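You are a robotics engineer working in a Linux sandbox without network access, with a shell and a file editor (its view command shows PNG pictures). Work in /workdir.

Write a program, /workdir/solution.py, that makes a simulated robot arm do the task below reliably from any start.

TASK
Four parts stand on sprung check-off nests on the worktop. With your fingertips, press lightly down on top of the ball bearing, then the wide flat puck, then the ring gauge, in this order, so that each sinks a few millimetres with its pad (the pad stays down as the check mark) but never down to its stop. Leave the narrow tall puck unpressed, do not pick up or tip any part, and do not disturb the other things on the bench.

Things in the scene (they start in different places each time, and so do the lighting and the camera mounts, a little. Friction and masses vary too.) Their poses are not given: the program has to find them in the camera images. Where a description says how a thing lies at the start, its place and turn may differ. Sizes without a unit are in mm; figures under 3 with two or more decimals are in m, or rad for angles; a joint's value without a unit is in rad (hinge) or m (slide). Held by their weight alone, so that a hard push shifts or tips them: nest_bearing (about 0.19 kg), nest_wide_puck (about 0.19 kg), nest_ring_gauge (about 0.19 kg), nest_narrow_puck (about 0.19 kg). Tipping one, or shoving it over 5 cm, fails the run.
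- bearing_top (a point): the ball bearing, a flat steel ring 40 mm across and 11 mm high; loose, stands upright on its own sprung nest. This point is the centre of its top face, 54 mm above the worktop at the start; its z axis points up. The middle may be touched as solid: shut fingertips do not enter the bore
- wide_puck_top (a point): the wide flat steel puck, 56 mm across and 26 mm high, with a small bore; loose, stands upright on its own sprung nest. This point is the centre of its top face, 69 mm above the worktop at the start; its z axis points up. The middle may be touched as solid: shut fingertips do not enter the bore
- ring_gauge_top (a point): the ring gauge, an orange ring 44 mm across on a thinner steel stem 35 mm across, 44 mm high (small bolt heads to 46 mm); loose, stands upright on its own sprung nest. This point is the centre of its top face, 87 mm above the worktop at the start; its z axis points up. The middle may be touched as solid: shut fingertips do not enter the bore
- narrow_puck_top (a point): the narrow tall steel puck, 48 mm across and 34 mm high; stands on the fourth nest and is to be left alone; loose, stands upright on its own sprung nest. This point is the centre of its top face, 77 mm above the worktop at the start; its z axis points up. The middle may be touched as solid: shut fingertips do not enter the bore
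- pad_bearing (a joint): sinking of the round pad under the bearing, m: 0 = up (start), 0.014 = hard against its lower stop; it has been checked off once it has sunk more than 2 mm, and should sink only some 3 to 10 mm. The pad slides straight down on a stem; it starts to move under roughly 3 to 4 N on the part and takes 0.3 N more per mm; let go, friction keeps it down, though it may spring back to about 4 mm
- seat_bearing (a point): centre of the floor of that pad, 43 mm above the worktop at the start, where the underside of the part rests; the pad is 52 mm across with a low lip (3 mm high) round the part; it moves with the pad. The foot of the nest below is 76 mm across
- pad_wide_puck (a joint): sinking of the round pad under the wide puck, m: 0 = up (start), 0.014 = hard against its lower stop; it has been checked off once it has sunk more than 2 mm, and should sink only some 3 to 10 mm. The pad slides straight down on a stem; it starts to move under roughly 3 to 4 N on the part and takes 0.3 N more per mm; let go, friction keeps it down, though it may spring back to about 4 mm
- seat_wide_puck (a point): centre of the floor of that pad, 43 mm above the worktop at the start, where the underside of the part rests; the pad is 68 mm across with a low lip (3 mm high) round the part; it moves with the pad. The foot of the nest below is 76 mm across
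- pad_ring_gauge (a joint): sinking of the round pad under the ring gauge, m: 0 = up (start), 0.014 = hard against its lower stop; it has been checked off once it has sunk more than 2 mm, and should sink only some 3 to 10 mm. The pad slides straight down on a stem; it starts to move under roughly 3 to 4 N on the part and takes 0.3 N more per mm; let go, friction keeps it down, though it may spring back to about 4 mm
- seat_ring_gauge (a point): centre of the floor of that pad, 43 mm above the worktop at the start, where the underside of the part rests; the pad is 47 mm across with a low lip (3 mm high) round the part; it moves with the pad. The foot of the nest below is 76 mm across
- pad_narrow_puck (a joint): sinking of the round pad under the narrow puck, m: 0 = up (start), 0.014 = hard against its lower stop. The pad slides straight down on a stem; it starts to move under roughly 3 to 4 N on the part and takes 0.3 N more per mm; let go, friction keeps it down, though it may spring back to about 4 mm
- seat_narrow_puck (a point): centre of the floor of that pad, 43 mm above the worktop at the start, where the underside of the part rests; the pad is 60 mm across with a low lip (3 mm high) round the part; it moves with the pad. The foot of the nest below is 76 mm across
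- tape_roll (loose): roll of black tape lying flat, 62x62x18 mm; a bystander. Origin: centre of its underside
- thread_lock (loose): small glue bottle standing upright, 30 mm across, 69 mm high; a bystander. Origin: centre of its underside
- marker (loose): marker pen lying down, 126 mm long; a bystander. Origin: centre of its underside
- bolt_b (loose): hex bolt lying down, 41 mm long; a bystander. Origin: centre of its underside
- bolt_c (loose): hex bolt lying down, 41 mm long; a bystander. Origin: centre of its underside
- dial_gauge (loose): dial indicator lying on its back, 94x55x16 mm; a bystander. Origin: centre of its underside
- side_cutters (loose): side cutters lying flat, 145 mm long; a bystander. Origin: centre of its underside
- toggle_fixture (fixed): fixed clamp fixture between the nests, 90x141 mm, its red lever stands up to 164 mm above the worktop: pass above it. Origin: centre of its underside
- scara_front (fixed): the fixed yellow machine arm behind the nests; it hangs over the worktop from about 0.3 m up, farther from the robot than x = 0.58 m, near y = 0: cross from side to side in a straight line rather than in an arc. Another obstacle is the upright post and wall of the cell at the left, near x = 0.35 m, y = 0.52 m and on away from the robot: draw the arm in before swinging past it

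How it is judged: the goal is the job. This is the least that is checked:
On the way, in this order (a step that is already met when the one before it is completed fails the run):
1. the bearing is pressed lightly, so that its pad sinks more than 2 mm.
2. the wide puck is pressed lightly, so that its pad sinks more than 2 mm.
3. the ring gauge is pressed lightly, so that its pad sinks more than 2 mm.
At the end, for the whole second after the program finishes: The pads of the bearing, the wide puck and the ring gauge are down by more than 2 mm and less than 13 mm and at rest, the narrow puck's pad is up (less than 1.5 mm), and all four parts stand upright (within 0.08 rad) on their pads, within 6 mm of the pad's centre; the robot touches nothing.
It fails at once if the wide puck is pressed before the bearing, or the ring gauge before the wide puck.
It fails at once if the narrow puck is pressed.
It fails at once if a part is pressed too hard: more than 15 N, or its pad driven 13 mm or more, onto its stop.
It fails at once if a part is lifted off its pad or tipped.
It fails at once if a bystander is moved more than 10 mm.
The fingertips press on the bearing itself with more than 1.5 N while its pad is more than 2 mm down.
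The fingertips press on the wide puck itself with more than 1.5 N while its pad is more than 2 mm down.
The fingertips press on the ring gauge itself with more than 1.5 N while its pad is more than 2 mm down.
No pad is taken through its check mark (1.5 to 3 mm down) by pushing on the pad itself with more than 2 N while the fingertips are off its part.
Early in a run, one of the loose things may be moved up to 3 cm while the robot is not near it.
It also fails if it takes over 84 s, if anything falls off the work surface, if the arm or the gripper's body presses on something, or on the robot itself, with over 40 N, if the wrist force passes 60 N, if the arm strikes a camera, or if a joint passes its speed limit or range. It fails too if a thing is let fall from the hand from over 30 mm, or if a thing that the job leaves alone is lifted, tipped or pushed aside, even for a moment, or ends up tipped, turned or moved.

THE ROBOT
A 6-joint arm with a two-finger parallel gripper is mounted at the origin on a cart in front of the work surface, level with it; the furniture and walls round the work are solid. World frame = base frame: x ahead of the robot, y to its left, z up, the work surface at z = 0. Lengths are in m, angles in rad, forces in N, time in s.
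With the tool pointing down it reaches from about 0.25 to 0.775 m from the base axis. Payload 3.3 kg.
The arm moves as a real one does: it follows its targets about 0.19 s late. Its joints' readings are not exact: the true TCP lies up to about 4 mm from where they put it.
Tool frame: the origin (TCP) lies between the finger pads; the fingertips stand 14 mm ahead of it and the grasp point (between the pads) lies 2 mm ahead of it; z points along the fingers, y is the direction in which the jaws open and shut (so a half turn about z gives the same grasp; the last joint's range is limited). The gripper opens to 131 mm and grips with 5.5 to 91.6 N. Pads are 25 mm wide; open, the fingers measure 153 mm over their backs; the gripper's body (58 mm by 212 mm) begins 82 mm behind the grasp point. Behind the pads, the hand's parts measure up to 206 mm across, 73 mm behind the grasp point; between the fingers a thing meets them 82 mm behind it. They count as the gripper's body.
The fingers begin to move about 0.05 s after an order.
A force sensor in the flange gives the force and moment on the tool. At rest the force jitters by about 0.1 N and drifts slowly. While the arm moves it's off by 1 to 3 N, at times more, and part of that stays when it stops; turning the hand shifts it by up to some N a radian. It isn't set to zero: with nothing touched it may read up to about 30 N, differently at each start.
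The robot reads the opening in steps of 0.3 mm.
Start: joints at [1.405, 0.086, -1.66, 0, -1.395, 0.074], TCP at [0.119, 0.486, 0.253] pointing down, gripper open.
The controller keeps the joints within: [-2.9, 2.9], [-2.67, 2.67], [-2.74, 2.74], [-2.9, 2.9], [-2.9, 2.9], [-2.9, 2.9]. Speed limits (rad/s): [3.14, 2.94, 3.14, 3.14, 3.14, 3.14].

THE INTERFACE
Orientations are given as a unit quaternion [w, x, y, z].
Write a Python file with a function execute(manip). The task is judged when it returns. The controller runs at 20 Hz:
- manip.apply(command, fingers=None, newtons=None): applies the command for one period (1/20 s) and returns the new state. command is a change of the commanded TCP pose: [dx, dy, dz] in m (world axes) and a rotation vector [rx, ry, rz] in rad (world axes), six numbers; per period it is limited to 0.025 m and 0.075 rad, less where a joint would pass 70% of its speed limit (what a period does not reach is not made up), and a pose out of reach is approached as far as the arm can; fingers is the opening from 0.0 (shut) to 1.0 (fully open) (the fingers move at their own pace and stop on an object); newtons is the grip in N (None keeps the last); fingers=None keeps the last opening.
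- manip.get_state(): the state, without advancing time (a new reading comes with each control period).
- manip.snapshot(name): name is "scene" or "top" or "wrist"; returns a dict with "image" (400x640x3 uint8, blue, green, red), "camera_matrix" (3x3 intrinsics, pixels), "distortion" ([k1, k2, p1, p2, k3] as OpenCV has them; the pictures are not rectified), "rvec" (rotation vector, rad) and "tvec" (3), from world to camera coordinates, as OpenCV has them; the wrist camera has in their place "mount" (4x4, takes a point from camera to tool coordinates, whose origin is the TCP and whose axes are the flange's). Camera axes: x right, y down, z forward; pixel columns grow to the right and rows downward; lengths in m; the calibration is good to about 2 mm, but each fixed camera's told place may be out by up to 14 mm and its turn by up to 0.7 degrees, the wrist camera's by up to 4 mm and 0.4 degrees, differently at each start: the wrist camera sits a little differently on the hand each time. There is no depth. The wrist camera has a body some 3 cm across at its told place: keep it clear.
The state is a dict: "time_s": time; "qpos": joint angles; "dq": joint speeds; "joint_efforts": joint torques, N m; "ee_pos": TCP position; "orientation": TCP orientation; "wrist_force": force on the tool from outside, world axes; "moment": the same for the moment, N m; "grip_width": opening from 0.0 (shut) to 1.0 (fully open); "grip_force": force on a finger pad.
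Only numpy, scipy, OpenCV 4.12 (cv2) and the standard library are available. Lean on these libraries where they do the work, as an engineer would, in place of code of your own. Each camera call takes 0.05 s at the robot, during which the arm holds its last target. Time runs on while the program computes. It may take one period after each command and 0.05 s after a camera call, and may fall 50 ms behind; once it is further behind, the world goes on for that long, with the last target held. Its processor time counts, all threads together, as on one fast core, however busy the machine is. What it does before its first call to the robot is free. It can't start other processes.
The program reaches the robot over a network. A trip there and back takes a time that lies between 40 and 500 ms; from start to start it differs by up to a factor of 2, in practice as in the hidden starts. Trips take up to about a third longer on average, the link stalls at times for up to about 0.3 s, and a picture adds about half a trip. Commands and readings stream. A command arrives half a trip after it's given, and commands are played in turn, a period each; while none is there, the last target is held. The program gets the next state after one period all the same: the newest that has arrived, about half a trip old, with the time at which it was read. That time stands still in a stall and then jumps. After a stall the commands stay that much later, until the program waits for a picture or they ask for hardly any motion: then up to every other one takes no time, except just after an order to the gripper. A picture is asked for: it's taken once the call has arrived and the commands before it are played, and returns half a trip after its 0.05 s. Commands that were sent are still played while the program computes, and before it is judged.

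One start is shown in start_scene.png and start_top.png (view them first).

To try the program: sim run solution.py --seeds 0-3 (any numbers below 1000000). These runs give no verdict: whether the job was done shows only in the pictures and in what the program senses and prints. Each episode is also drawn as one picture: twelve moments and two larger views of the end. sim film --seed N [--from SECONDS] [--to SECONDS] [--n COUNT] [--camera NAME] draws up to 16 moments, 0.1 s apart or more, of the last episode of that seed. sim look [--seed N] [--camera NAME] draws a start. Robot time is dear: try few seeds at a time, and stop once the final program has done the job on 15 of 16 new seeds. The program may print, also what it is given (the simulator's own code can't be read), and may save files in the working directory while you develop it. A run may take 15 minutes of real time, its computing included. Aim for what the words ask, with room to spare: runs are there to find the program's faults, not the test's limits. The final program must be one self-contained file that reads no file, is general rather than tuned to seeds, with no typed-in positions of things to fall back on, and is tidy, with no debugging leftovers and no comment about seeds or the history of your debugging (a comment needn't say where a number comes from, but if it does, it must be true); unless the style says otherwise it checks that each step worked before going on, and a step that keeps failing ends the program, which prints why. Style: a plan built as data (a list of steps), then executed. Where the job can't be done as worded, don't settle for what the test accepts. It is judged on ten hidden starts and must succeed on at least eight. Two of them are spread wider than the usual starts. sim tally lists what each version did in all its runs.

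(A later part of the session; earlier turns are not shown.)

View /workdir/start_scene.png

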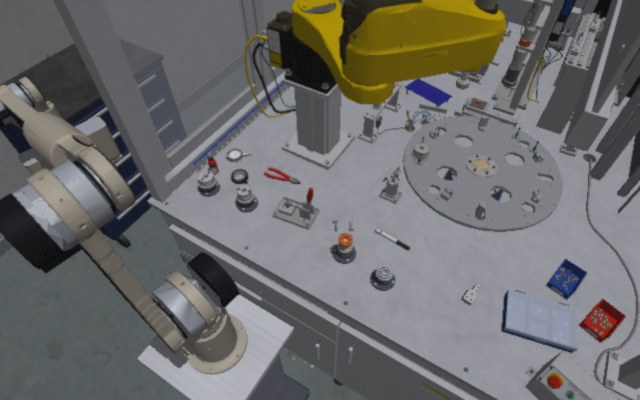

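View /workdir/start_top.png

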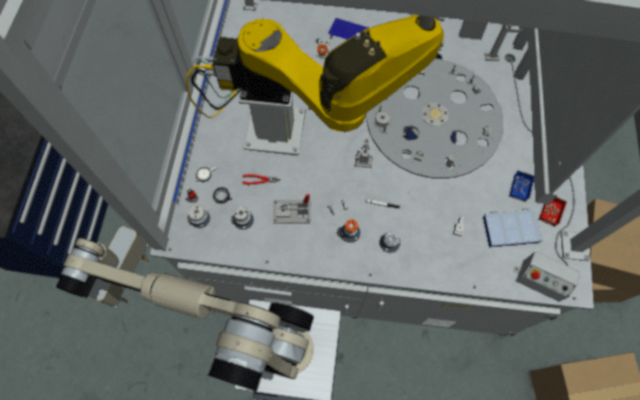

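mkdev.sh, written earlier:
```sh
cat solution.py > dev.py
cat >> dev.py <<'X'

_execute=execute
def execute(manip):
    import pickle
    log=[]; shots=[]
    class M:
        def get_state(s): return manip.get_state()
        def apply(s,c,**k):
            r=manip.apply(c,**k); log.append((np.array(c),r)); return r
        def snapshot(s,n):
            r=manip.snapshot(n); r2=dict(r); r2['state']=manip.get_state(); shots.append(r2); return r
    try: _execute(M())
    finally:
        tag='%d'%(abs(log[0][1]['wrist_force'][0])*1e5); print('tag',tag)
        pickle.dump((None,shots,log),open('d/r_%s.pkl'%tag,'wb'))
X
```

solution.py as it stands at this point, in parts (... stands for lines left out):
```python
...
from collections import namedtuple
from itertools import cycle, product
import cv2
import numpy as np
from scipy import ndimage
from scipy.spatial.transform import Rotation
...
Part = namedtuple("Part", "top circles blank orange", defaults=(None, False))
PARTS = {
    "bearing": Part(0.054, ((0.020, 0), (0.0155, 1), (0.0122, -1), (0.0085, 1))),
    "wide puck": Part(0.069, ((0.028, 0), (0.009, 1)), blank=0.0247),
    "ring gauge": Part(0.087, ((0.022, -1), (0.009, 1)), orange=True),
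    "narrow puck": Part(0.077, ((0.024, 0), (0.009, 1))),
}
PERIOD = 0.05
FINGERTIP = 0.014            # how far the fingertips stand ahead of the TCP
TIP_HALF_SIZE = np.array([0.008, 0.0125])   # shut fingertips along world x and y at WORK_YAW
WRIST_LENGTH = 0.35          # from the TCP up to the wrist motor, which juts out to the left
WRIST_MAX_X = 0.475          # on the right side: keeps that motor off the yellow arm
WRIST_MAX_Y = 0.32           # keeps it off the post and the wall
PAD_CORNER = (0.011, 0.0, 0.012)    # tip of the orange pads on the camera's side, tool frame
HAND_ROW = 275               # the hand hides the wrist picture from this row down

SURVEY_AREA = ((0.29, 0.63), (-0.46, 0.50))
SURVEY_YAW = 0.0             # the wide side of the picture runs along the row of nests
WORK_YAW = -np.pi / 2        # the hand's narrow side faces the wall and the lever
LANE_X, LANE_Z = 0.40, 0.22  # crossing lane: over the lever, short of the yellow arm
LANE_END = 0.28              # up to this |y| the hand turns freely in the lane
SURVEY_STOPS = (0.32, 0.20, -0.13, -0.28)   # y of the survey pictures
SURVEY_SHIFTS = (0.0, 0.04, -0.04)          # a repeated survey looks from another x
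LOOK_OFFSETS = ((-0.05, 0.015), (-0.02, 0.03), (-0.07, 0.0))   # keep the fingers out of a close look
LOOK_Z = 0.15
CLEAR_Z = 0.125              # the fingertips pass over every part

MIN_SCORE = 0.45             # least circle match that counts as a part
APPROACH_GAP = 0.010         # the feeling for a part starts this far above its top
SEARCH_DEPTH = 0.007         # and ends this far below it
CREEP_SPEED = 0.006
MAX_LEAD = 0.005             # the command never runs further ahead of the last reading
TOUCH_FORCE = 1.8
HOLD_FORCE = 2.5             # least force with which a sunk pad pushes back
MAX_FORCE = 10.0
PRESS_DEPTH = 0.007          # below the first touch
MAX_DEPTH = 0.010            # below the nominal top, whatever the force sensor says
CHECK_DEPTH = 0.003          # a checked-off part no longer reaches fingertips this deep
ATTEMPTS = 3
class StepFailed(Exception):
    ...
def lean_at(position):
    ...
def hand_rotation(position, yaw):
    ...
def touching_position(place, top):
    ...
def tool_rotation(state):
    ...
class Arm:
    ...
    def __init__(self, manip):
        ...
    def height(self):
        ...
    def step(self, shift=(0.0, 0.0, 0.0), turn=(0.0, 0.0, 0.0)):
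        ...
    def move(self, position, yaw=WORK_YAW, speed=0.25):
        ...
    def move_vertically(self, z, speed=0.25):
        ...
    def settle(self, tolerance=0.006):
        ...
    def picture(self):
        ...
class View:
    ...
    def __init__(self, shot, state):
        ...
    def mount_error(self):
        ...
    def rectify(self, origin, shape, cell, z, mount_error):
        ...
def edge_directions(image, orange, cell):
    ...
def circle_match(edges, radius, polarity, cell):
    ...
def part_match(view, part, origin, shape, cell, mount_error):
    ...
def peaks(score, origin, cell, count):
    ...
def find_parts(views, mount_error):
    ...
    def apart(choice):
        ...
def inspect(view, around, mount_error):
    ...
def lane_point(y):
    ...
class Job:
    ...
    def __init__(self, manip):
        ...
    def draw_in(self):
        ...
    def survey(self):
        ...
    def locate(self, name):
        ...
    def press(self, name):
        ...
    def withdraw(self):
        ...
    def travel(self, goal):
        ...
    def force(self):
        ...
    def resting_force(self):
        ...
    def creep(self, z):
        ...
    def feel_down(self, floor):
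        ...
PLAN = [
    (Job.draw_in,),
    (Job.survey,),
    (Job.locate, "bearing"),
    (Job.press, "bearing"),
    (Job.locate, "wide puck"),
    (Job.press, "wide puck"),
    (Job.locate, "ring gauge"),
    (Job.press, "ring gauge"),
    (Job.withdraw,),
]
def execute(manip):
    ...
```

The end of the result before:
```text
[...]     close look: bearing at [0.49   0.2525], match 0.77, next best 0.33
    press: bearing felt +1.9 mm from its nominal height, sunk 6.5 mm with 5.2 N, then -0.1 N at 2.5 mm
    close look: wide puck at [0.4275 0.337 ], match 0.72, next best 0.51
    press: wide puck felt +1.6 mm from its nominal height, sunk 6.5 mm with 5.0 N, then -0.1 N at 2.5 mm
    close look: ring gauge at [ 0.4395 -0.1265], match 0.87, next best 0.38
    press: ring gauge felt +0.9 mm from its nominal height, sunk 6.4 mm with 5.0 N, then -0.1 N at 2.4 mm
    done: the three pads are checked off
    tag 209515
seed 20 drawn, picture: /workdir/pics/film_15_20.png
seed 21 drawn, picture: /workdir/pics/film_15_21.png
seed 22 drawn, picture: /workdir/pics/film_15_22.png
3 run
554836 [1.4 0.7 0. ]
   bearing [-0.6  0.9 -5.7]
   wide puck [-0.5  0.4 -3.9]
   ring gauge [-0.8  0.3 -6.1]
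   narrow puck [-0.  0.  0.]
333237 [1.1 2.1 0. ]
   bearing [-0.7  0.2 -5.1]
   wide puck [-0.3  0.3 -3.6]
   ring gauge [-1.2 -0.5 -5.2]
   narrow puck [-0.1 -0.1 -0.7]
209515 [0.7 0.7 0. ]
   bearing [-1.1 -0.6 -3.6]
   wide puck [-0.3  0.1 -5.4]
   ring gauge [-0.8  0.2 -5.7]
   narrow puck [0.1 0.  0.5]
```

```bash
cd /workdir; sed -i 's/(-0.46, 0.50)/(-0.52, 0.48)/; s/0.20, -0.13, -0.28)/0.20, -0.15, -0.33)/' solution.py; sh mkdev.sh; cat >> dev.py <<'E'
def spoil(job):
    for n,d in (("bearing",(0,-.03)),("wide puck",(.03,0)),("ring gauge",(.021,-.021))): job.places[n]=job.places[n]+d
PLAN.insert(2,(spoil,))
E
sim run dev.py --seeds 23; cat solution.py
```

```text
seed 23: ran (53.38 s, 2.23 s of it while the program computed)
  peaks (forces smoothed over 0.04 s; joint_speed as a share of its limit): {'wrist_N': 5.56, 'joint_speed': 0.42}
  printed:
    survey: bearing at [ 0.435 -0.179], match 0.89
    survey: wide puck at [ 0.412 -0.281], match 0.81
    survey: ring gauge at [0.523 0.323], match 0.90
    survey: narrow puck at [0.537 0.203], match 0.74
    close look: bearing at [ 0.4355 -0.178 ], match 0.88, next best 0.37
    close look: bearing at [ 0.435 -0.179], match 0.94, next best 0.48
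    press: bearing felt +1.6 mm from its nominal height, sunk 6.5 mm with 5.4 N, then 0.1 N at 2.5 mm
    close look: wide puck at [ 0.4115 -0.2795], match 0.87, next best 0.44
    close look: wide puck at [ 0.411 -0.279], match 0.88, next best 0.43
    press: wide puck felt +1.6 mm from its nominal height, sunk 6.5 mm with 5.3 N, then 0.0 N at 2.4 mm
    close look: ring gauge at [0.5225 0.3235], match 0.74, next best 0.40
    close look: ring gauge at [0.522  0.3235], match 0.87, next best 0.39
    press: ring gauge felt +1.5 mm from its nominal height, sunk 6.5 mm with 5.5 N, then 0.5 N at 2.4 mm
    done: the three pads are checked off
    tag 671081
seed 23 drawn, picture: /workdir/pics/film_16_23.png
1 run
"""Press the bearing, the wide puck and the ring gauge down on their check-off nests.

The parts are found with the wrist camera, as sets of concentric circles at known
heights. Each is pressed with the shut fingertips to a set depth below the height at
which the force sensor first feels it.
"""
from collections import namedtuple
from itertools import cycle, product

import cv2
import numpy as np
from scipy import ndimage
from scipy.spatial.transform import Rotation

# circles: the edges of the top face, rim first, each as its radius and +1 if the picture
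# gets brighter outwards across it, -1 if darker, 0 if that depends on the background.
# blank: a radius with no edge. Without it the narrow puck's pad looks like the wide puck's rim.
Part = namedtuple("Part", "top circles blank orange", defaults=(None, False))
PARTS = {
    "bearing": Part(0.054, ((0.020, 0), (0.0155, 1), (0.0122, -1), (0.0085, 1))),
    "wide puck": Part(0.069, ((0.028, 0), (0.009, 1)), blank=0.0247),
    "ring gauge": Part(0.087, ((0.022, -1), (0.009, 1)), orange=True),
    "narrow puck": Part(0.077, ((0.024, 0), (0.009, 1))),
}

PERIOD = 0.05
FINGERTIP = 0.014            # how far the fingertips stand ahead of the TCP
TIP_HALF_SIZE = np.array([0.008, 0.0125])   # shut fingertips along world x and y at WORK_YAW
WRIST_LENGTH = 0.35          # from the TCP up to the wrist motor, which juts out to the left
WRIST_MAX_X = 0.475          # on the right side: keeps that motor off the yellow arm
WRIST_MAX_Y = 0.32           # keeps it off the post and the wall
PAD_CORNER = (0.011, 0.0, 0.012)    # tip of the orange pads on the camera's side, tool frame
HAND_ROW = 275               # the hand hides the wrist picture from this row down

SURVEY_AREA = ((0.29, 0.63), (-0.52, 0.48))
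SURVEY_YAW = 0.0             # the wide side of the picture runs along the row of nests
WORK_YAW = -np.pi / 2        # the hand's narrow side faces the wall and the lever
LANE_X, LANE_Z = 0.40, 0.22  # crossing lane: over the lever, short of the yellow arm
LANE_END = 0.28              # up to this |y| the hand turns freely in the lane
SURVEY_STOPS = (0.32, 0.20, -0.15, -0.33)   # y of the survey pictures
SURVEY_SHIFTS = (0.0, 0.04, -0.04)          # a repeated survey looks from another x
LOOK_OFFSETS = ((-0.05, 0.015), (-0.02, 0.03), (-0.07, 0.0))   # keep the fingers out of a close look
LOOK_Z = 0.15
CLEAR_Z = 0.125              # the fingertips pass over every part

MIN_SCORE = 0.45             # least circle match that counts as a part
APPROACH_GAP = 0.010         # the feeling for a part starts this far above its top
SEARCH_DEPTH = 0.007         # and ends this far below it
CREEP_SPEED = 0.006
MAX_LEAD = 0.005             # the command never runs further ahead of the last reading
TOUCH_FORCE = 1.8
HOLD_FORCE = 2.5             # least force with which a sunk pad pushes back
MAX_FORCE = 10.0
PRESS_DEPTH = 0.007          # below the first touch
MAX_DEPTH = 0.010            # below the nominal top, whatever the force sensor says
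CHECK_DEPTH = 0.003          # a checked-off part no longer reaches fingertips this deep
ATTEMPTS = 3


class StepFailed(Exception):
    """A step did not have the effect it should have."""


# ---------------------------------------------------------------- arm

def lean_at(position):
    """Angles by which the fingers must point towards +x and +y to keep the wrist clear."""
    limit = (WRIST_MAX_X if position[1] < 0 else np.inf, WRIST_MAX_Y)
    return np.arcsin(np.maximum(np.asarray(position[:2]) - limit, 0) / WRIST_LENGTH)


def hand_rotation(position, yaw):
    """Pointing down, but for the lean that the position calls for."""
    forward, left = lean_at(position)
    return Rotation.from_rotvec([left, -forward, 0]) * Rotation.from_euler("xz", [np.pi, yaw])


def touching_position(place, top):
    """TCP position at which the fingertips just touch the middle of a top face."""
    lean = lean_at(place)
    # Leaning fingertips touch with their trailing edge: bring it halfway to the middle.
    shift = TIP_HALF_SIZE / 2 * np.minimum(lean / 0.15, 1) - FINGERTIP * np.sin(lean)
    drop = FINGERTIP * np.cos(np.linalg.norm(lean)) + TIP_HALF_SIZE @ np.sin(lean)
    return np.r_[place + shift, top + drop]


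def tool_rotation(state):
    w, x, y, z = state["orientation"]
    return Rotation.from_quat([x, y, z, w])


class Arm:
    """Streams motions with the fingers shut and keeps track of the commanded pose."""

    def __init__(self, manip):
        self.manip = manip
        self.state = manip.get_state()
        self.target = np.array(self.state["ee_pos"], float)
        self.rotation = tool_rotation(self.state)

    @property
    def height(self):
        return self.state["ee_pos"][2]

    def step(self, shift=(0.0, 0.0, 0.0), turn=(0.0, 0.0, 0.0)):
        self.state = self.manip.apply(np.r_[shift, turn], fingers=0.0, newtons=20.0)
        self.target = self.target + shift
        self.rotation = Rotation.from_rotvec(turn) * self.rotation

    def move(self, position, yaw=WORK_YAW, speed=0.25):
        """Straight move with a smooth start and stop; speed is the peak speed."""
        shift = np.asarray(position) - self.target
        turn = (hand_rotation(position, yaw) * self.rotation.inv()).as_rotvec()
        seconds = np.pi / 2 * max(np.linalg.norm(shift) / speed, np.linalg.norm(turn) / 1.2, 0.25)
        phase = np.linspace(0, np.pi, int(np.ceil(seconds / PERIOD)) + 1)
        for share in np.diff(-np.cos(phase) / 2):
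            self.step(shift * share, turn * share)

    def move_vertically(self, z, speed=0.25):
        self.move([*self.target[:2], z], speed=speed)

    def settle(self, tolerance=0.006):
        """Wait until fresh readings show the arm at rest at its target."""
        still = 0
        for _ in range(80):
            read_at = self.state["time_s"]
            self.step()
            if self.state["time_s"] > read_at:
                arrived = np.abs(self.state["ee_pos"] - self.target).max() < tolerance
                still = still + 1 if arrived and np.abs(self.state["dq"]).max() < 0.01 else 0
            if still >= 3:
                return
        raise StepFailed("the arm does not come to rest at its target")

    def picture(self):
        self.settle()
        shot = self.manip.snapshot("wrist")
        self.state = self.manip.get_state()
        return View(shot, self.state)


# ---------------------------------------------------------------- vision

class View:
    """A wrist picture with the pose from which it was taken."""

    def __init__(self, shot, state):
        self.image = shot["image"]
        self.intrinsics = np.asarray(shot["camera_matrix"], float)
        self.distortion = np.asarray(shot["distortion"], float)
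        self.mount = np.asarray(shot["mount"], float)
        self.tool = np.eye(4)
        self.tool[:3, :3] = tool_rotation(state).as_matrix()
        self.tool[:3, 3] = state["ee_pos"]

    def mount_error(self):
        """Camera shift (camera axes) that puts the finger pads where they are seen, or None."""
        corner = (np.linalg.inv(self.mount) @ np.r_[PAD_CORNER, 1])[:3]
        told = cv2.projectPoints(corner, np.zeros(3), np.zeros(3),
                                 self.intrinsics, self.distortion)[0].ravel()
        left, top = np.round(told).astype(int) - 18
        hsv = cv2.cvtColor(self.image[top:top + 45, left:left + 37], cv2.COLOR_BGR2HSV)
        pads = cv2.inRange(hsv, (13, 130, 25), (28, 255, 255)) > 0
        rows = np.flatnonzero(pads.sum(axis=1) >= 4)
        if len(rows) < 10 or rows[0] == 0:
            return None
        seen = np.array([left + np.nonzero(pads[rows[0]:rows[0] + 4])[1].mean(),
                         top + rows[0] - 0.5])
        return np.r_[(told - seen) * corner[2] / self.intrinsics[0, 0], 0.0]

    def rectify(self, origin, shape, cell, z, mount_error):
        """The picture on a grid at height z (rows along x, columns along y), and what is seen."""
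        mount = self.mount.copy()
        mount[:3, 3] += mount[:3, :3] @ mount_error
        grid = np.array([[0, cell, origin[0]], [cell, 0, origin[1]], [0, 0, z], [0, 0, 1]])
        grid_to_ray = (np.linalg.inv(self.tool @ mount) @ grid)[:3]
        u, v = cv2.initUndistortRectifyMap(self.intrinsics, self.distortion, np.eye(3),
                                           np.linalg.inv(grid_to_ray), shape[::-1], cv2.CV_32F)
        seen = (u > 2) & (u < self.image.shape[1] - 3) & (v > 2) & (v < HAND_ROW)
        return cv2.remap(self.image, u, v, cv2.INTER_LINEAR, borderMode=cv2.BORDER_REPLICATE), seen


def edge_directions(image, orange, cell):
    """Gradient as a complex number of size 0 to 1, little affected by shadow and contrast."""
    log = np.log(image.astype(np.float32) + 12)
    channel = log[..., 2] - log[..., 0] if orange else log.mean(axis=2)
    channel = cv2.GaussianBlur(channel, (0, 0), 0.0006 / cell)
    gradient = (cv2.Scharr(channel, cv2.CV_32F, 1, 0) + 1j * cv2.Scharr(channel, cv2.CV_32F, 0, 1))
    gradient *= 0.001 / cell / 32
    return gradient / np.hypot(np.abs(gradient), 0.15 if orange else 0.04)


def circle_match(edges, radius, polarity, cell):
    """For every centre, how well the edges follow a circle round it: 1 = all the way."""
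    reach = int((radius + 0.003) / cell)
    rows, columns = np.mgrid[-reach:reach + 1, -reach:reach + 1]
    ring = np.exp(-0.5 * ((np.hypot(rows, columns) * cell - radius) / 0.0006) ** 2)
    outward = np.exp(1j * np.arctan2(rows, columns))
    if polarity:
        kernel = polarity * outward * ring / ring.sum()
    else:
        kernel = outward ** 2 * ring / ring.sum()
        edges = edges ** 2 / (np.abs(edges) + 1e-6)
    return sum(cv2.filter2D(np.float32(take(edges)), -1, np.float32(take(kernel)),
                            borderType=cv2.BORDER_CONSTANT) for take in (np.real, np.imag))


def part_match(view, part, origin, shape, cell, mount_error):
    """Match of a part's top face at every grid cell, and the cells where it is in full view."""
    image, seen = view.rectify(origin, shape, cell, part.top, mount_error)
    edges = edge_directions(image, part.orange, cell) * seen
    matches = [circle_match(edges, radius, polarity, cell) for radius, polarity in part.circles]
    score = (np.mean(matches, axis=0) + np.min(matches, axis=0)) / 2
    if part.blank:
        score -= np.maximum(circle_match(edges, part.blank, 0, cell) - 0.3, 0)
    in_view = cv2.distanceTransform(np.uint8(seen), cv2.DIST_L2, 3) * cell > part.circles[0][0]
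    return score, in_view


def peaks(score, origin, cell, count):
    """The best separate maxima of a score map as (score, xy)."""
    tops = np.argwhere(score == ndimage.maximum_filter(score, size=int(0.04 / cell)))
    best = tops[np.argsort(-score[tuple(tops.T)])[:count]]
    return [(float(score[tuple(index)]), origin + index * cell) for index in best]


def find_parts(views, mount_error):
    """Give each part its own place so that together they match the views best."""
    cell = 0.001
    origin, end = np.array(SURVEY_AREA).T
    shape = tuple(int(n) for n in (end - origin) / cell)
    candidates = []
    for part in PARTS.values():
        total, weight = np.zeros(shape), np.zeros(shape)
        for view in views:
            score, in_view = part_match(view, part, origin, shape, cell, mount_error)
            # The views disagree by a few millimetres; those from straight above count most.
            score = cv2.GaussianBlur(cv2.dilate(score, np.ones((5, 5))), (0, 0), 1)
            aside = origin[1] + cell * np.arange(shape[1]) - view.tool[1, 3]
            trust = in_view * np.exp(-0.5 * (aside / 0.13) ** 2)
            total += trust * score
            weight += trust
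        candidates.append(peaks(total / (weight + 0.05), origin, cell, 4))

    def apart(choice):
        return all(np.linalg.norm(a[1] - b[1]) > 0.06
                   for i, a in enumerate(choice) for b in choice[:i])

    best = max(filter(apart, product(*candidates)), default=None,
               key=lambda choice: sum(score for score, _ in choice))
    if best is None:
        raise StepFailed("four separate parts are not in sight")
    return dict(zip(PARTS, best))


def inspect(view, around, mount_error):
    """Best (score, xy) of every kind of part within 4 cm of a place."""
    cell, half, border = 0.0005, 150, 70
    origin = around - half * cell
    found = {}
    for name, part in PARTS.items():
        score, _ = part_match(view, part, origin, (2 * half, 2 * half), cell, mount_error)
        found[name] = peaks(score[border:-border, border:-border], origin + border * cell, cell, 1)[0]
    return found


# ---------------------------------------------------------------- steps

def lane_point(y):
    return [LANE_X, np.clip(y, -LANE_END, LANE_END), LANE_Z]


class Job:
    """The steps of the plan. Each checks its own effect and raises StepFailed otherwise."""

    def __init__(self, manip):
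        self.arm = Arm(manip)
        self.mount_error = np.zeros(3)
        self.survey_shifts = cycle(SURVEY_SHIFTS)
        self.places = {}         # part -> xy
        self.touch_heights = {}  # part -> TCP height at first touch
        self.free_force = 0.0    # vertical force reading with nothing touched

    def draw_in(self):
        """Come in past the post of the cell while the fingers shut."""
        self.arm.move([0.20, 0.32, 0.25], yaw=0.8)
        self.arm.move(lane_point(LANE_END), yaw=SURVEY_YAW)
        self.arm.settle()
        if self.arm.state["grip_width"] > 0.03:
            raise StepFailed("the fingers are not shut")

    def survey(self):
        """Photograph the row of nests from the lane and tell the four parts apart."""
        x = LANE_X + next(self.survey_shifts)
        self.arm.move(lane_point(self.arm.target[1]), yaw=SURVEY_YAW)
        views = []
        for y in sorted(SURVEY_STOPS, reverse=bool(self.arm.target[1] > 0)):
            self.arm.move([x, y, LANE_Z], yaw=SURVEY_YAW, speed=0.35)
            views.append(self.arm.picture())
        errors = [error for error in map(View.mount_error, views) if error is not None]
        if errors and np.linalg.norm(np.median(errors, axis=0)) < 0.007:
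            self.mount_error = np.median(errors, axis=0)
        for name, (score, place) in find_parts(views, self.mount_error).items():
            print(f"survey: {name} at {place.round(3)}, match {score:.2f}")
            if score < MIN_SCORE:
                raise StepFailed(f"the {name} is not recognised")
            self.places[name] = place

    def locate(self, name):
        """Look at a part from close by, as it may have been moved, and confirm what it is."""
        for offset in LOOK_OFFSETS:
            expected = self.places[name]
            self.travel([*(expected + offset), LOOK_Z])
            found = inspect(self.arm.picture(), expected, self.mount_error)
            score, place = found[name]
            rival = max((other for kind, (other, xy) in found.items()
                         if kind != name and np.linalg.norm(xy - place) < 0.02), default=0.0)
            print(f"close look: {name} at {place.round(4)}, match {score:.2f}, next best {rival:.2f}")
            if score > max(MIN_SCORE, rival):
                self.places[name] = place
                if np.linalg.norm(place - expected) < 0.01:
                    return
        self.survey()
        raise StepFailed(f"the {name} is not where it was seen")

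    def press(self, name):
        """Feel for the top of a part, sink it with its pad, and check that it stays down."""
        arm = self.arm
        x, y, nominal = touching_position(self.places[name], PARTS[name].top)
        arm.move([x, y, CLEAR_Z])
        arm.move_vertically(nominal + APPROACH_GAP, speed=0.1)
        try:
            self.free_force += self.resting_force()
            if name not in self.touch_heights:
                self.touch_heights[name] = self.feel_down(nominal - SEARCH_DEPTH)
            touch = self.touch_heights[name]
            bottom = max(touch - PRESS_DEPTH, nominal - MAX_DEPTH)
            while abs(arm.target[2] - bottom) > 1e-6:
                self.creep(bottom)
            held, depth = self.resting_force(), touch - arm.height
            # Lift well clear before probing, as the joints stick on short reversals.
            arm.move_vertically(touch + 0.005, speed=0.03)
            arm.move_vertically(touch - CHECK_DEPTH, speed=0.015)
            probed, probe_depth = self.resting_force(), touch - arm.height
        finally:
            arm.move_vertically(nominal + APPROACH_GAP, speed=0.04)
            arm.move_vertically(CLEAR_Z)
        print(f"press: {name} felt {1000 * (touch - nominal):+.1f} mm from its nominal height, "
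              f"sunk {1000 * depth:.1f} mm with {held:.1f} N, "
              f"then {probed:.1f} N at {1000 * probe_depth:.1f} mm")
        if max(held, held - probed) < HOLD_FORCE:
            del self.touch_heights[name]
            raise StepFailed(f"the {name} does not push back")
        if probed > TOUCH_FORCE:
            raise StepFailed(f"the pad of the {name} does not stay down")

    def withdraw(self):
        self.arm.move(lane_point(self.arm.target[1]))
        self.arm.settle()

    def travel(self, goal):
        """Go to a pose above the parts, by way of the lane if it lies on the other side."""
        arm = self.arm
        if arm.target[1] * goal[1] < 0:
            arm.move(lane_point(arm.target[1]))
            arm.move(lane_point(goal[1]), speed=0.35)
        arm.move(goal)

    def force(self):
        return self.arm.state["wrist_force"][2] - self.free_force

    def resting_force(self):
        self.arm.settle(tolerance=0.003)
        readings = []
        for _ in range(5):
            self.arm.step()
            readings.append(self.force())
        return float(np.mean(readings))

    def creep(self, z):
        """One slow period towards height z."""
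        if self.force() > MAX_FORCE:
            raise StepFailed(f"the fingertips meet {self.force():.1f} N")
        limit = CREEP_SPEED * PERIOD
        self.arm.step((0.0, 0.0, np.clip(z - self.arm.target[2], -limit, limit)))

    def feel_down(self, floor):
        """Creep down until the force rises and stays; return the TCP height at which it rose."""
        arm = self.arm
        sag = arm.height - arm.target[2]
        loaded = {}              # reading time -> height, since the force rose
        for _ in range(160):
            self.creep(max(floor, arm.height - sag - MAX_LEAD))
            if self.force() > TOUCH_FORCE:
                loaded[arm.state["time_s"]] = arm.height
                if len(loaded) >= 3:
                    return max(loaded.values())
            else:
                loaded.clear()
                if arm.target[2] < floor + 1e-6 and arm.height - sag < floor + 0.0005:
                    break
        raise StepFailed("the fingertips meet no part")


PLAN = [
    (Job.draw_in,),
    (Job.survey,),
    (Job.locate, "bearing"),
    (Job.press, "bearing"),
    (Job.locate, "wide puck"),
    (Job.press, "wide puck"),
    (Job.locate, "ring gauge"),
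    (Job.press, "ring gauge"),
    (Job.withdraw,),
]


def execute(manip):
    job = Job(manip)
    for action, *arguments in PLAN:
        label = " ".join([action.__name__, *arguments])
        for attempt in range(1, ATTEMPTS + 1):
            try:
                action(job, *arguments)
                break
            except StepFailed as reason:
                print(f"{label}, attempt {attempt}: {reason}")
        else:
            print(f"stopped: {label} keeps failing")
            return
    print("done: the three pads are checked off")
```

```bash
cd /workdir; sed -i 's/\binspect(/match_near(/' solution.py; sim run solution.py --seeds 100-103 | tee d/f1.txt | grep -v drawn;  sim run solution.py --seeds 104-107 | tee d/f2.txt | grep -v drawn
```

```text
seed 100: ran (49.04 s, 1.92 s of it while the program computed)
  peaks (forces smoothed over 0.04 s; joint_speed as a share of its limit): {'wrist_N': 5.3, 'joint_speed': 0.38}
  printed:
    survey: bearing at [ 0.473 -0.323], match 0.88
    survey: wide puck at [0.466 0.194], match 0.77
    survey: ring gauge at [0.522 0.321], match 0.90
    survey: narrow puck at [ 0.428 -0.212], match 0.70
    close look: bearing at [ 0.4725 -0.3225], match 0.83, next best 0.39
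    press: bearing felt +1.9 mm from its nominal height, sunk 6.4 mm with 5.0 N, then 0.0 N at 2.4 mm
    close look: wide puck at [0.465  0.1955], match 0.69, next best 0.42
    press: wide puck felt +1.6 mm from its nominal height, sunk 6.5 mm with 5.1 N, then 0.2 N at 2.4 mm
    close look: ring gauge at [0.522 0.322], match 0.75, next best 0.37
    press: ring gauge felt +1.6 mm from its nominal height, sunk 6.4 mm with 5.2 N, then 0.3 N at 2.4 mm
    done: the three pads are checked off
seed 101: ran (50.37 s, 1.88 s of it while the program computed)
  peaks (forces smoothed over 0.04 s; joint_speed as a share of its limit): {'wrist_N': 5.42, 'joint_speed': 0.37}
  printed:
    survey: bearing at [ 0.46  -0.348], match 0.84
    survey: wide puck at [ 0.513 -0.13 ], match 0.72
    survey: ring gauge at [0.502 0.23 ], match 0.94
    survey: narrow puck at [0.493 0.346], match 0.75
    close look: bearing at [ 0.46  -0.347], match 0.88, next best 0.39
    press: bearing felt +1.9 mm from its nominal height, sunk 6.4 mm with 5.3 N, then 0.0 N at 2.4 mm
    close look: wide puck at [ 0.513  -0.1295], match 0.83, next best 0.50
    press: wide puck felt +1.4 mm from its nominal height, sunk 6.5 mm with 5.2 N, then -0.4 N at 2.4 mm
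    close look: ring gauge at [0.502 0.231], match 0.90, next best 0.36
    press: ring gauge felt +1.3 mm from its nominal height, sunk 6.5 mm with 5.1 N, then 0.1 N at 2.5 mm
    done: the three pads are checked off
seed 102: ran (54.28 s, 1.36 s of it while the program computed)
  peaks (forces smoothed over 0.04 s; joint_speed as a share of its limit): {'wrist_N': 5.38, 'joint_speed': 0.39}
  printed:
    survey: bearing at [0.466 0.2  ], match 0.85
    survey: wide puck at [ 0.556 -0.197], match 0.72
    survey: ring gauge at [0.436 0.357], match 0.90
    survey: narrow puck at [ 0.445 -0.329], match 0.77
    close look: bearing at [0.4665 0.2025], match 0.57, next best 0.34
    press: bearing felt +1.6 mm from its nominal height, sunk 6.5 mm with 4.9 N, then -0.3 N at 2.5 mm
    close look: wide puck at [ 0.559  -0.1965], match 0.64, next best 0.50
    press: wide puck felt +1.5 mm from its nominal height, sunk 6.4 mm with 5.3 N, then 0.1 N at 2.4 mm
    close look: ring gauge at [0.437 0.359], match 0.83, next best 0.42
    press: ring gauge felt +1.2 mm from its nominal height, sunk 6.5 mm with 5.3 N, then 0.1 N at 2.4 mm
    done: the three pads are checked off
seed 103: ran (52.07 s, 1.88 s of it while the program computed)
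  peaks (forces smoothed over 0.04 s; joint_speed as a share of its limit): {'wrist_N': 5.51, 'joint_speed': 0.39}
  printed:
    survey: bearing at [0.423 0.249], match 0.81
    survey: wide puck at [0.499 0.175], match 0.69
    survey: ring gauge at [ 0.51  -0.129], match 0.90
    survey: narrow puck at [ 0.445 -0.255], match 0.69
    close look: bearing at [0.4225 0.251 ], match 0.83, next best 0.31
    press: bearing felt +1.7 mm from its nominal height, sunk 6.4 mm with 5.2 N, then 0.1 N at 2.5 mm
    close look: wide puck at [0.499 0.176], match 0.73, next best 0.46
    press: wide puck felt +1.8 mm from its nominal height, sunk 6.5 mm with 5.8 N, then -0.0 N at 2.5 mm
    close look: ring gauge at [ 0.5095 -0.1285], match 0.84, next best 0.31
    press: ring gauge felt +1.1 mm from its nominal height, sunk 6.4 mm with 5.3 N, then -0.0 N at 2.5 mm
    done: the three pads are checked off
4 run
seed 104: ran (52.88 s, 1.88 s of it while the program computed)
  peaks (forces smoothed over 0.04 s; joint_speed as a share of its limit): {'wrist_N': 5.24, 'joint_speed': 0.39}
  printed:
    survey: bearing at [0.415 0.19 ], match 0.80
    survey: wide puck at [ 0.513 -0.304], match 0.71
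    survey: ring gauge at [ 0.501 -0.094], match 0.86
    survey: narrow puck at [0.525 0.384], match 0.71
    close look: bearing at [0.414 0.191], match 0.90, next best 0.29
    press: bearing felt +1.5 mm from its nominal height, sunk 6.5 mm with 5.3 N, then -0.2 N at 2.5 mm
    close look: wide puck at [ 0.512 -0.304], match 0.70, next best 0.43
    press: wide puck felt +1.8 mm from its nominal height, sunk 6.5 mm with 4.8 N, then -0.0 N at 2.5 mm
    close look: ring gauge at [ 0.5   -0.094], match 0.78, next best 0.34
    press: ring gauge felt +1.0 mm from its nominal height, sunk 6.5 mm with 5.0 N, then -0.3 N at 2.5 mm
    done: the three pads are checked off
seed 105: ran (53.01 s, 1.91 s of it while the program computed)
  peaks (forces smoothed over 0.04 s; joint_speed as a share of its limit): {'wrist_N': 5.41, 'joint_speed': 0.37}
  printed:
    survey: bearing at [ 0.455 -0.34 ], match 0.84
    survey: wide puck at [0.532 0.29 ], match 0.74
    survey: ring gauge at [ 0.515 -0.232], match 0.91
    survey: narrow puck at [0.432 0.229], match 0.72
    close look: bearing at [ 0.455  -0.3395], match 0.89, next best 0.34
    press: bearing felt +1.9 mm from its nominal height, sunk 6.5 mm with 5.0 N, then -0.0 N at 2.4 mm
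    close look: wide puck at [0.5325 0.2895], match 0.81, next best 0.54
    press: wide puck felt +2.0 mm from its nominal height, sunk 6.5 mm with 5.5 N, then 0.2 N at 2.4 mm
    close look: ring gauge at [ 0.5155 -0.2325], match 0.81, next best 0.33
    press: ring gauge felt +1.1 mm from its nominal height, sunk 6.4 mm with 5.3 N, then 0.1 N at 2.4 mm
    done: the three pads are checked off
seed 106: ran (54.33 s, 1.94 s of it while the program computed)
  peaks (forces smoothed over 0.04 s; joint_speed as a share of its limit): {'wrist_N': 5.13, 'joint_speed': 0.39}
  printed:
    survey: bearing at [0.545 0.238], match 0.90
    survey: wide puck at [ 0.491 -0.339], match 0.71
    survey: ring gauge at [ 0.489 -0.206], match 0.88
    survey: narrow puck at [0.497 0.335], match 0.78
    close look: bearing at [0.5445 0.235 ], match 0.89, next best 0.39
    press: bearing felt +2.0 mm from its nominal height, sunk 6.4 mm with 5.4 N, then -0.0 N at 2.4 mm
    close look: wide puck at [ 0.491  -0.3415], match 0.72, next best 0.40
    press: wide puck felt +1.9 mm from its nominal height, sunk 6.5 mm with 4.9 N, then 0.5 N at 2.4 mm
    close look: ring gauge at [ 0.489 -0.209], match 0.73, next best 0.40
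    press: ring gauge felt +1.1 mm from its nominal height, sunk 6.5 mm with 5.5 N, then 0.3 N at 2.4 mm
    done: the three pads are checked off
seed 107: ran (49.54 s, 1.82 s of it while the program computed)
  peaks (forces smoothed over 0.04 s; joint_speed as a share of its limit): {'wrist_N': 5.25, 'joint_speed': 0.35}
  printed:
    survey: bearing at [ 0.418 -0.369], match 0.71
    survey: wide puck at [0.53  0.281], match 0.66
    survey: ring gauge at [0.432 0.227], match 0.93
    survey: narrow puck at [ 0.448 -0.145], match 0.75
    close look: bearing at [ 0.4175 -0.3695], match 0.56, next best 0.34
    press: bearing felt +2.0 mm from its nominal height, sunk 6.5 mm with 5.3 N, then -0.0 N at 2.4 mm
    close look: wide puck at [0.5295 0.28  ], match 0.74, next best 0.50
    press: wide puck felt +2.0 mm from its nominal height, sunk 6.5 mm with 5.2 N, then 0.0 N at 2.4 mm
    close look: ring gauge at [0.4305 0.2265], match 0.92, next best 0.41
    press: ring gauge felt +1.1 mm from its nominal height, sunk 6.5 mm with 5.0 N, then -0.3 N at 2.4 mm
    done: the three pads are checked off
4 run
```

```bash
cd /workdir; sim run solution.py --seeds 108-111 | tee d/f3.txt | grep -v -e drawn -e survey:;  sim run solution.py --seeds 112-115 | tee d/f4.txt | grep -v -e drawn -e survey:; sim tally; ls pics | grep -E '_(102|104|1[01][0-9])\.png'
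```

```text
seed 108: ran (52.22 s, 1.92 s of it while the program computed)
  peaks (forces smoothed over 0.04 s; joint_speed as a share of its limit): {'wrist_N': 5.43, 'joint_speed': 0.39}
  printed:
    close look: bearing at [0.544 0.277], match 0.51, next best 0.27
    press: bearing felt +2.1 mm from its nominal height, sunk 6.4 mm with 4.9 N, then -0.1 N at 2.4 mm
    close look: wide puck at [0.4   0.163], match 0.62, next best 0.43
    press: wide puck felt +1.4 mm from its nominal height, sunk 6.5 mm with 5.1 N, then -0.2 N at 2.5 mm
    close look: ring gauge at [ 0.4615 -0.179 ], match 0.79, next best 0.33
    press: ring gauge felt +1.2 mm from its nominal height, sunk 6.5 mm with 5.0 N, then 0.0 N at 2.4 mm
    done: the three pads are checked off
seed 109: ran (54.63 s, 1.84 s of it while the program computed)
  peaks (forces smoothed over 0.04 s; joint_speed as a share of its limit): {'wrist_N': 5.36, 'joint_speed': 0.39}
  printed:
    close look: bearing at [0.5185 0.207 ], match 0.87, next best 0.33
    press: bearing felt +1.9 mm from its nominal height, sunk 6.4 mm with 5.0 N, then 0.0 N at 2.4 mm
    close look: wide puck at [0.51   0.3625], match 0.68, next best 0.43
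    press: wide puck felt +1.8 mm from its nominal height, sunk 6.5 mm with 5.3 N, then -0.1 N at 2.4 mm
    close look: ring gauge at [ 0.4895 -0.2905], match 0.79, next best 0.37
    press: ring gauge felt +1.3 mm from its nominal height, sunk 6.4 mm with 5.2 N, then 0.3 N at 2.4 mm
    done: the three pads are checked off
seed 110: ran (52.83 s, 1.82 s of it while the program computed)
  peaks (forces smoothed over 0.04 s; joint_speed as a share of its limit): {'wrist_N': 5.37, 'joint_speed': 0.46}
  printed:
    close look: bearing at [ 0.4995 -0.1515], match 0.93, next best 0.35
    press: bearing felt +1.6 mm from its nominal height, sunk 6.4 mm with 5.2 N, then 0.2 N at 2.4 mm
    close look: wide puck at [0.496 0.229], match 0.81, next best 0.45
    press: wide puck felt +1.8 mm from its nominal height, sunk 6.5 mm with 5.2 N, then -0.2 N at 2.4 mm
    close look: ring gauge at [ 0.444  -0.2735], match 0.88, next best 0.37
    press: ring gauge felt +1.3 mm from its nominal height, sunk 6.5 mm with 5.2 N, then -0.6 N at 2.4 mm
    done: the three pads are checked off
seed 111: ran (50.85 s, 1.85 s of it while the program computed)
  peaks (forces smoothed over 0.04 s; joint_speed as a share of its limit): {'wrist_N': 5.6, 'joint_speed': 0.43}
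  printed:
    close look: bearing at [ 0.495 -0.203], match 0.93, next best 0.44
    press: bearing felt +1.6 mm from its nominal height, sunk 6.4 mm with 5.2 N, then 0.2 N at 2.5 mm
    close look: wide puck at [ 0.416 -0.393], match 0.71, next best 0.45
    press: wide puck felt +1.9 mm from its nominal height, sunk 6.5 mm with 5.4 N, then -0.1 N at 2.4 mm
    close look: ring gauge at [0.4925 0.176 ], match 0.73, next best 0.37
    press: ring gauge felt +1.3 mm from its nominal height, sunk 6.5 mm with 5.2 N, then 0.1 N at 2.4 mm
    done: the three pads are checked off
4 run
seed 112: ran (53.54 s, 1.88 s of it while the program computed)
  peaks (forces smoothed over 0.04 s; joint_speed as a share of its limit): {'wrist_N': 5.47, 'joint_speed': 0.39}
  printed:
    close look: bearing at [0.4205 0.1945], match 0.89, next best 0.37
    press: bearing felt +1.5 mm from its nominal height, sunk 6.5 mm with 5.6 N, then -0.0 N at 2.5 mm
    close look: wide puck at [ 0.4395 -0.159 ], match 0.82, next best 0.47
    press: wide puck felt +1.6 mm from its nominal height, sunk 6.5 mm with 5.6 N, then -0.0 N at 2.4 mm
    close look: ring gauge at [0.42   0.3615], match 0.83, next best 0.36
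    press: ring gauge felt +1.2 mm from its nominal height, sunk 6.4 mm with 5.4 N, then -0.0 N at 2.4 mm
    done: the three pads are checked off
seed 113: ran (52.28 s, 1.89 s of it while the program computed)
  peaks (forces smoothed over 0.04 s; joint_speed as a share of its limit): {'wrist_N': 5.2, 'joint_speed': 0.39}
  printed:
    close look: bearing at [0.4015 0.285 ], match 0.90, next best 0.34
    press: bearing felt +1.6 mm from its nominal height, sunk 6.5 mm with 5.1 N, then -0.1 N at 2.4 mm
    close look: wide puck at [ 0.4685 -0.3235], match 0.73, next best 0.49
    press: wide puck felt +1.9 mm from its nominal height, sunk 6.5 mm with 5.0 N, then 0.2 N at 2.4 mm
    close look: ring gauge at [ 0.469  -0.1245], match 0.83, next best 0.40
    press: ring gauge felt +1.0 mm from its nominal height, sunk 6.5 mm with 5.2 N, then 0.3 N at 2.4 mm
    done: the three pads are checked off
seed 114: ran (52.03 s, 1.82 s of it while the program computed)
  peaks (forces smoothed over 0.04 s; joint_speed as a share of its limit): {'wrist_N': 5.41, 'joint_speed': 0.39}
  printed:
    close look: bearing at [0.4775 0.243 ], match 0.76, next best 0.32
    press: bearing felt +1.8 mm from its nominal height, sunk 6.5 mm with 5.4 N, then 0.0 N at 2.4 mm
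    close look: wide puck at [0.443  0.3425], match 0.71, next best 0.49
    press: wide puck felt +1.7 mm from its nominal height, sunk 6.5 mm with 5.6 N, then 0.0 N at 2.4 mm
    close look: ring gauge at [ 0.449 -0.196], match 0.90, next best 0.41
    press: ring gauge felt +1.2 mm from its nominal height, sunk 6.5 mm with 5.4 N, then 0.0 N at 2.5 mm
    done: the three pads are checked off
seed 115: ran (51.2 s, 1.81 s of it while the program computed)
  peaks (forces smoothed over 0.04 s; joint_speed as a share of its limit): {'wrist_N': 5.55, 'joint_speed': 0.39}
  printed:
    close look: bearing at [0.473 0.22 ], match 0.83, next best 0.30
    press: bearing felt +1.8 mm from its nominal height, sunk 6.4 mm with 5.0 N, then 0.1 N at 2.5 mm
    close look: wide puck at [ 0.477 -0.142], match 0.76, next best 0.58
    press: wide puck felt +1.5 mm from its nominal height, sunk 6.5 mm with 5.2 N, then -0.4 N at 2.5 mm
    close look: ring gauge at [ 0.3925 -0.3895], match 0.89, next best 0.42
    press: ring gauge felt +1.4 mm from its nominal height, sunk 6.5 mm with 5.0 N, then -0.4 N at 2.4 mm
    done: the three pads are checked off
4 run
version 1, p0.py: 1 runs, on seeds 1; peak wrist force 0 N, highest fall 0 mm, largest shift of a thing to be left alone 0 mm
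version 2, p1.py: 3 runs, on seeds 1-3; peak wrist force 2 N, highest fall 0 mm, largest shift of a thing to be left alone 0 mm
version 3, dev.py: 2 runs, on seeds 1-2; peak wrist force 5 N, highest fall 0 mm, largest shift of a thing to be left alone 0 mm
version 4, dev.py: 4 runs, on seeds 10-13; peak wrist force 6 N, highest fall 0 mm, largest shift of a thing to be left alone 0 mm
version 5, dev.py: 2 runs, on seeds 12-13; peak wrist force 6 N, highest fall 0 mm, largest shift of a thing to be left alone 0 mm
version 6, dev.py: 3 runs, on seeds 20-22; peak wrist force 5 N, highest fall 0 mm, largest shift of a thing to be left alone 0 mm
version 7, dev.py: 1 runs, on seeds 23; peak wrist force 6 N, highest fall 0 mm, largest shift of a thing to be left alone 0 mm
version 8, solution.py as it stands: 16 runs, on seeds 100-115; peak wrist force 6 N, highest fall 0 mm, largest shift of a thing to be left alone 0 mm
film_20_100.png
film_20_101.png
film_20_102.png
film_20_103.png
film_24_104.png
film_24_105.png
film_24_106.png
film_24_107.png
film_28_108.png
film_28_109.png
film_28_110.png
film_28_111.png
film_32_112.png
film_32_113.png
film_32_114.png
film_32_115.png
```

View /workdir/pics/film_20_102.png

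View /workdir/pics/film_24_104.png

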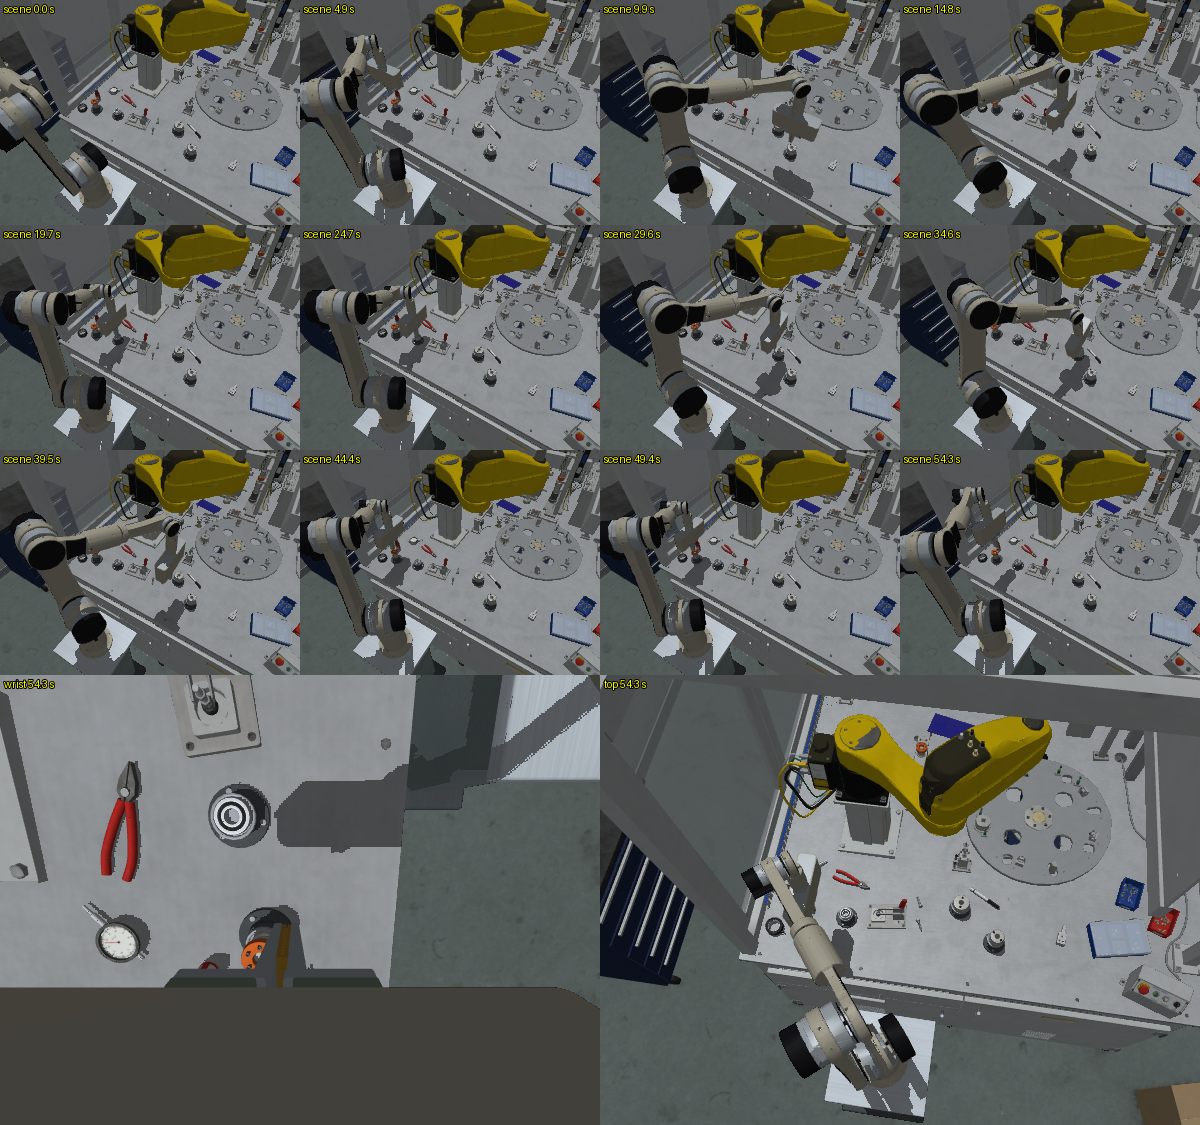

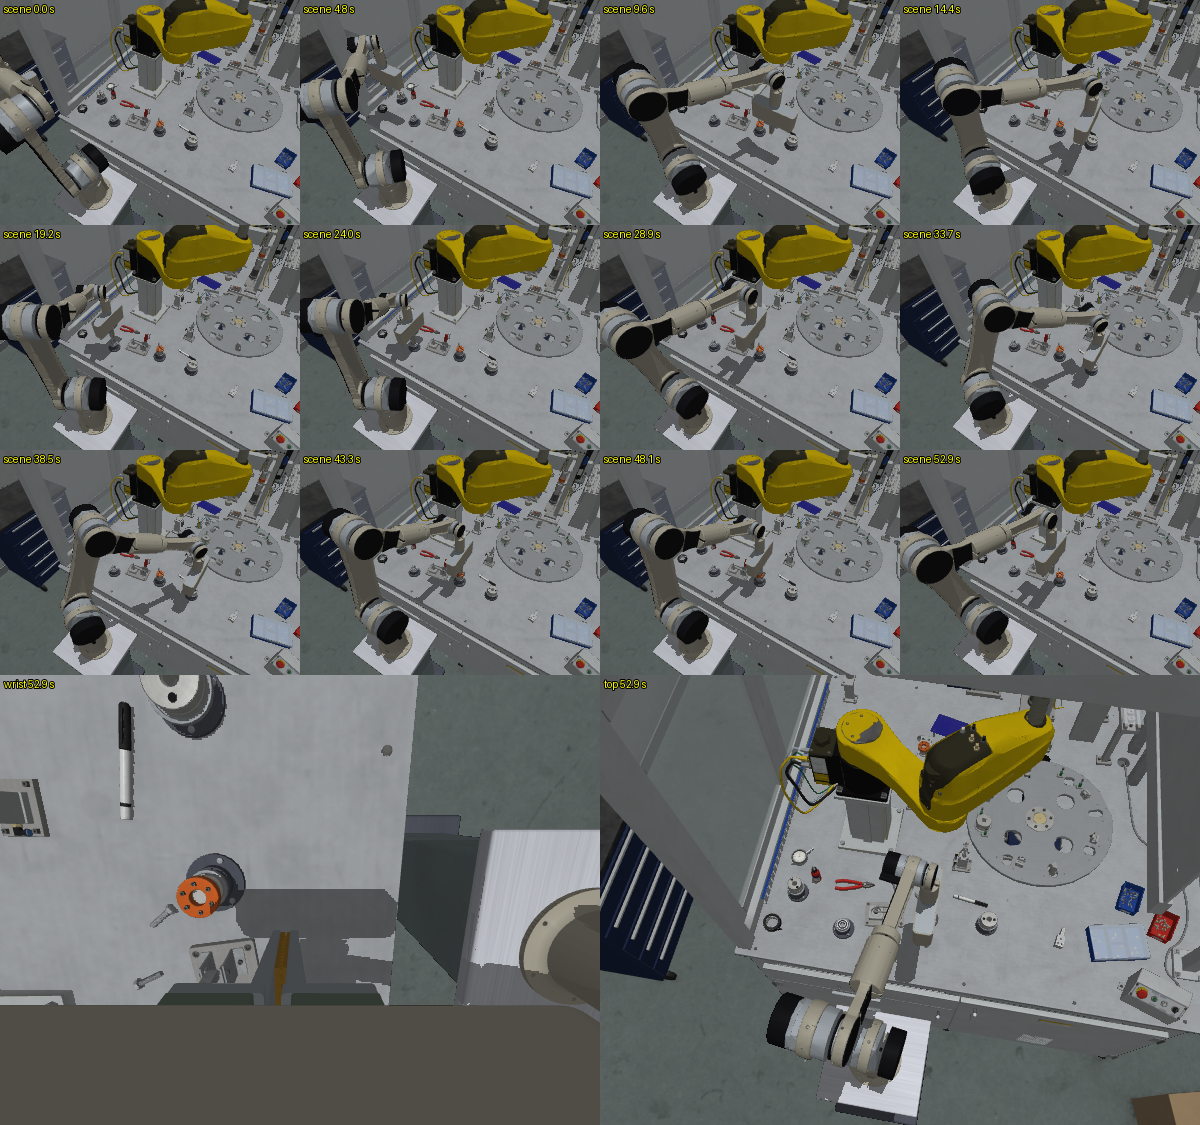

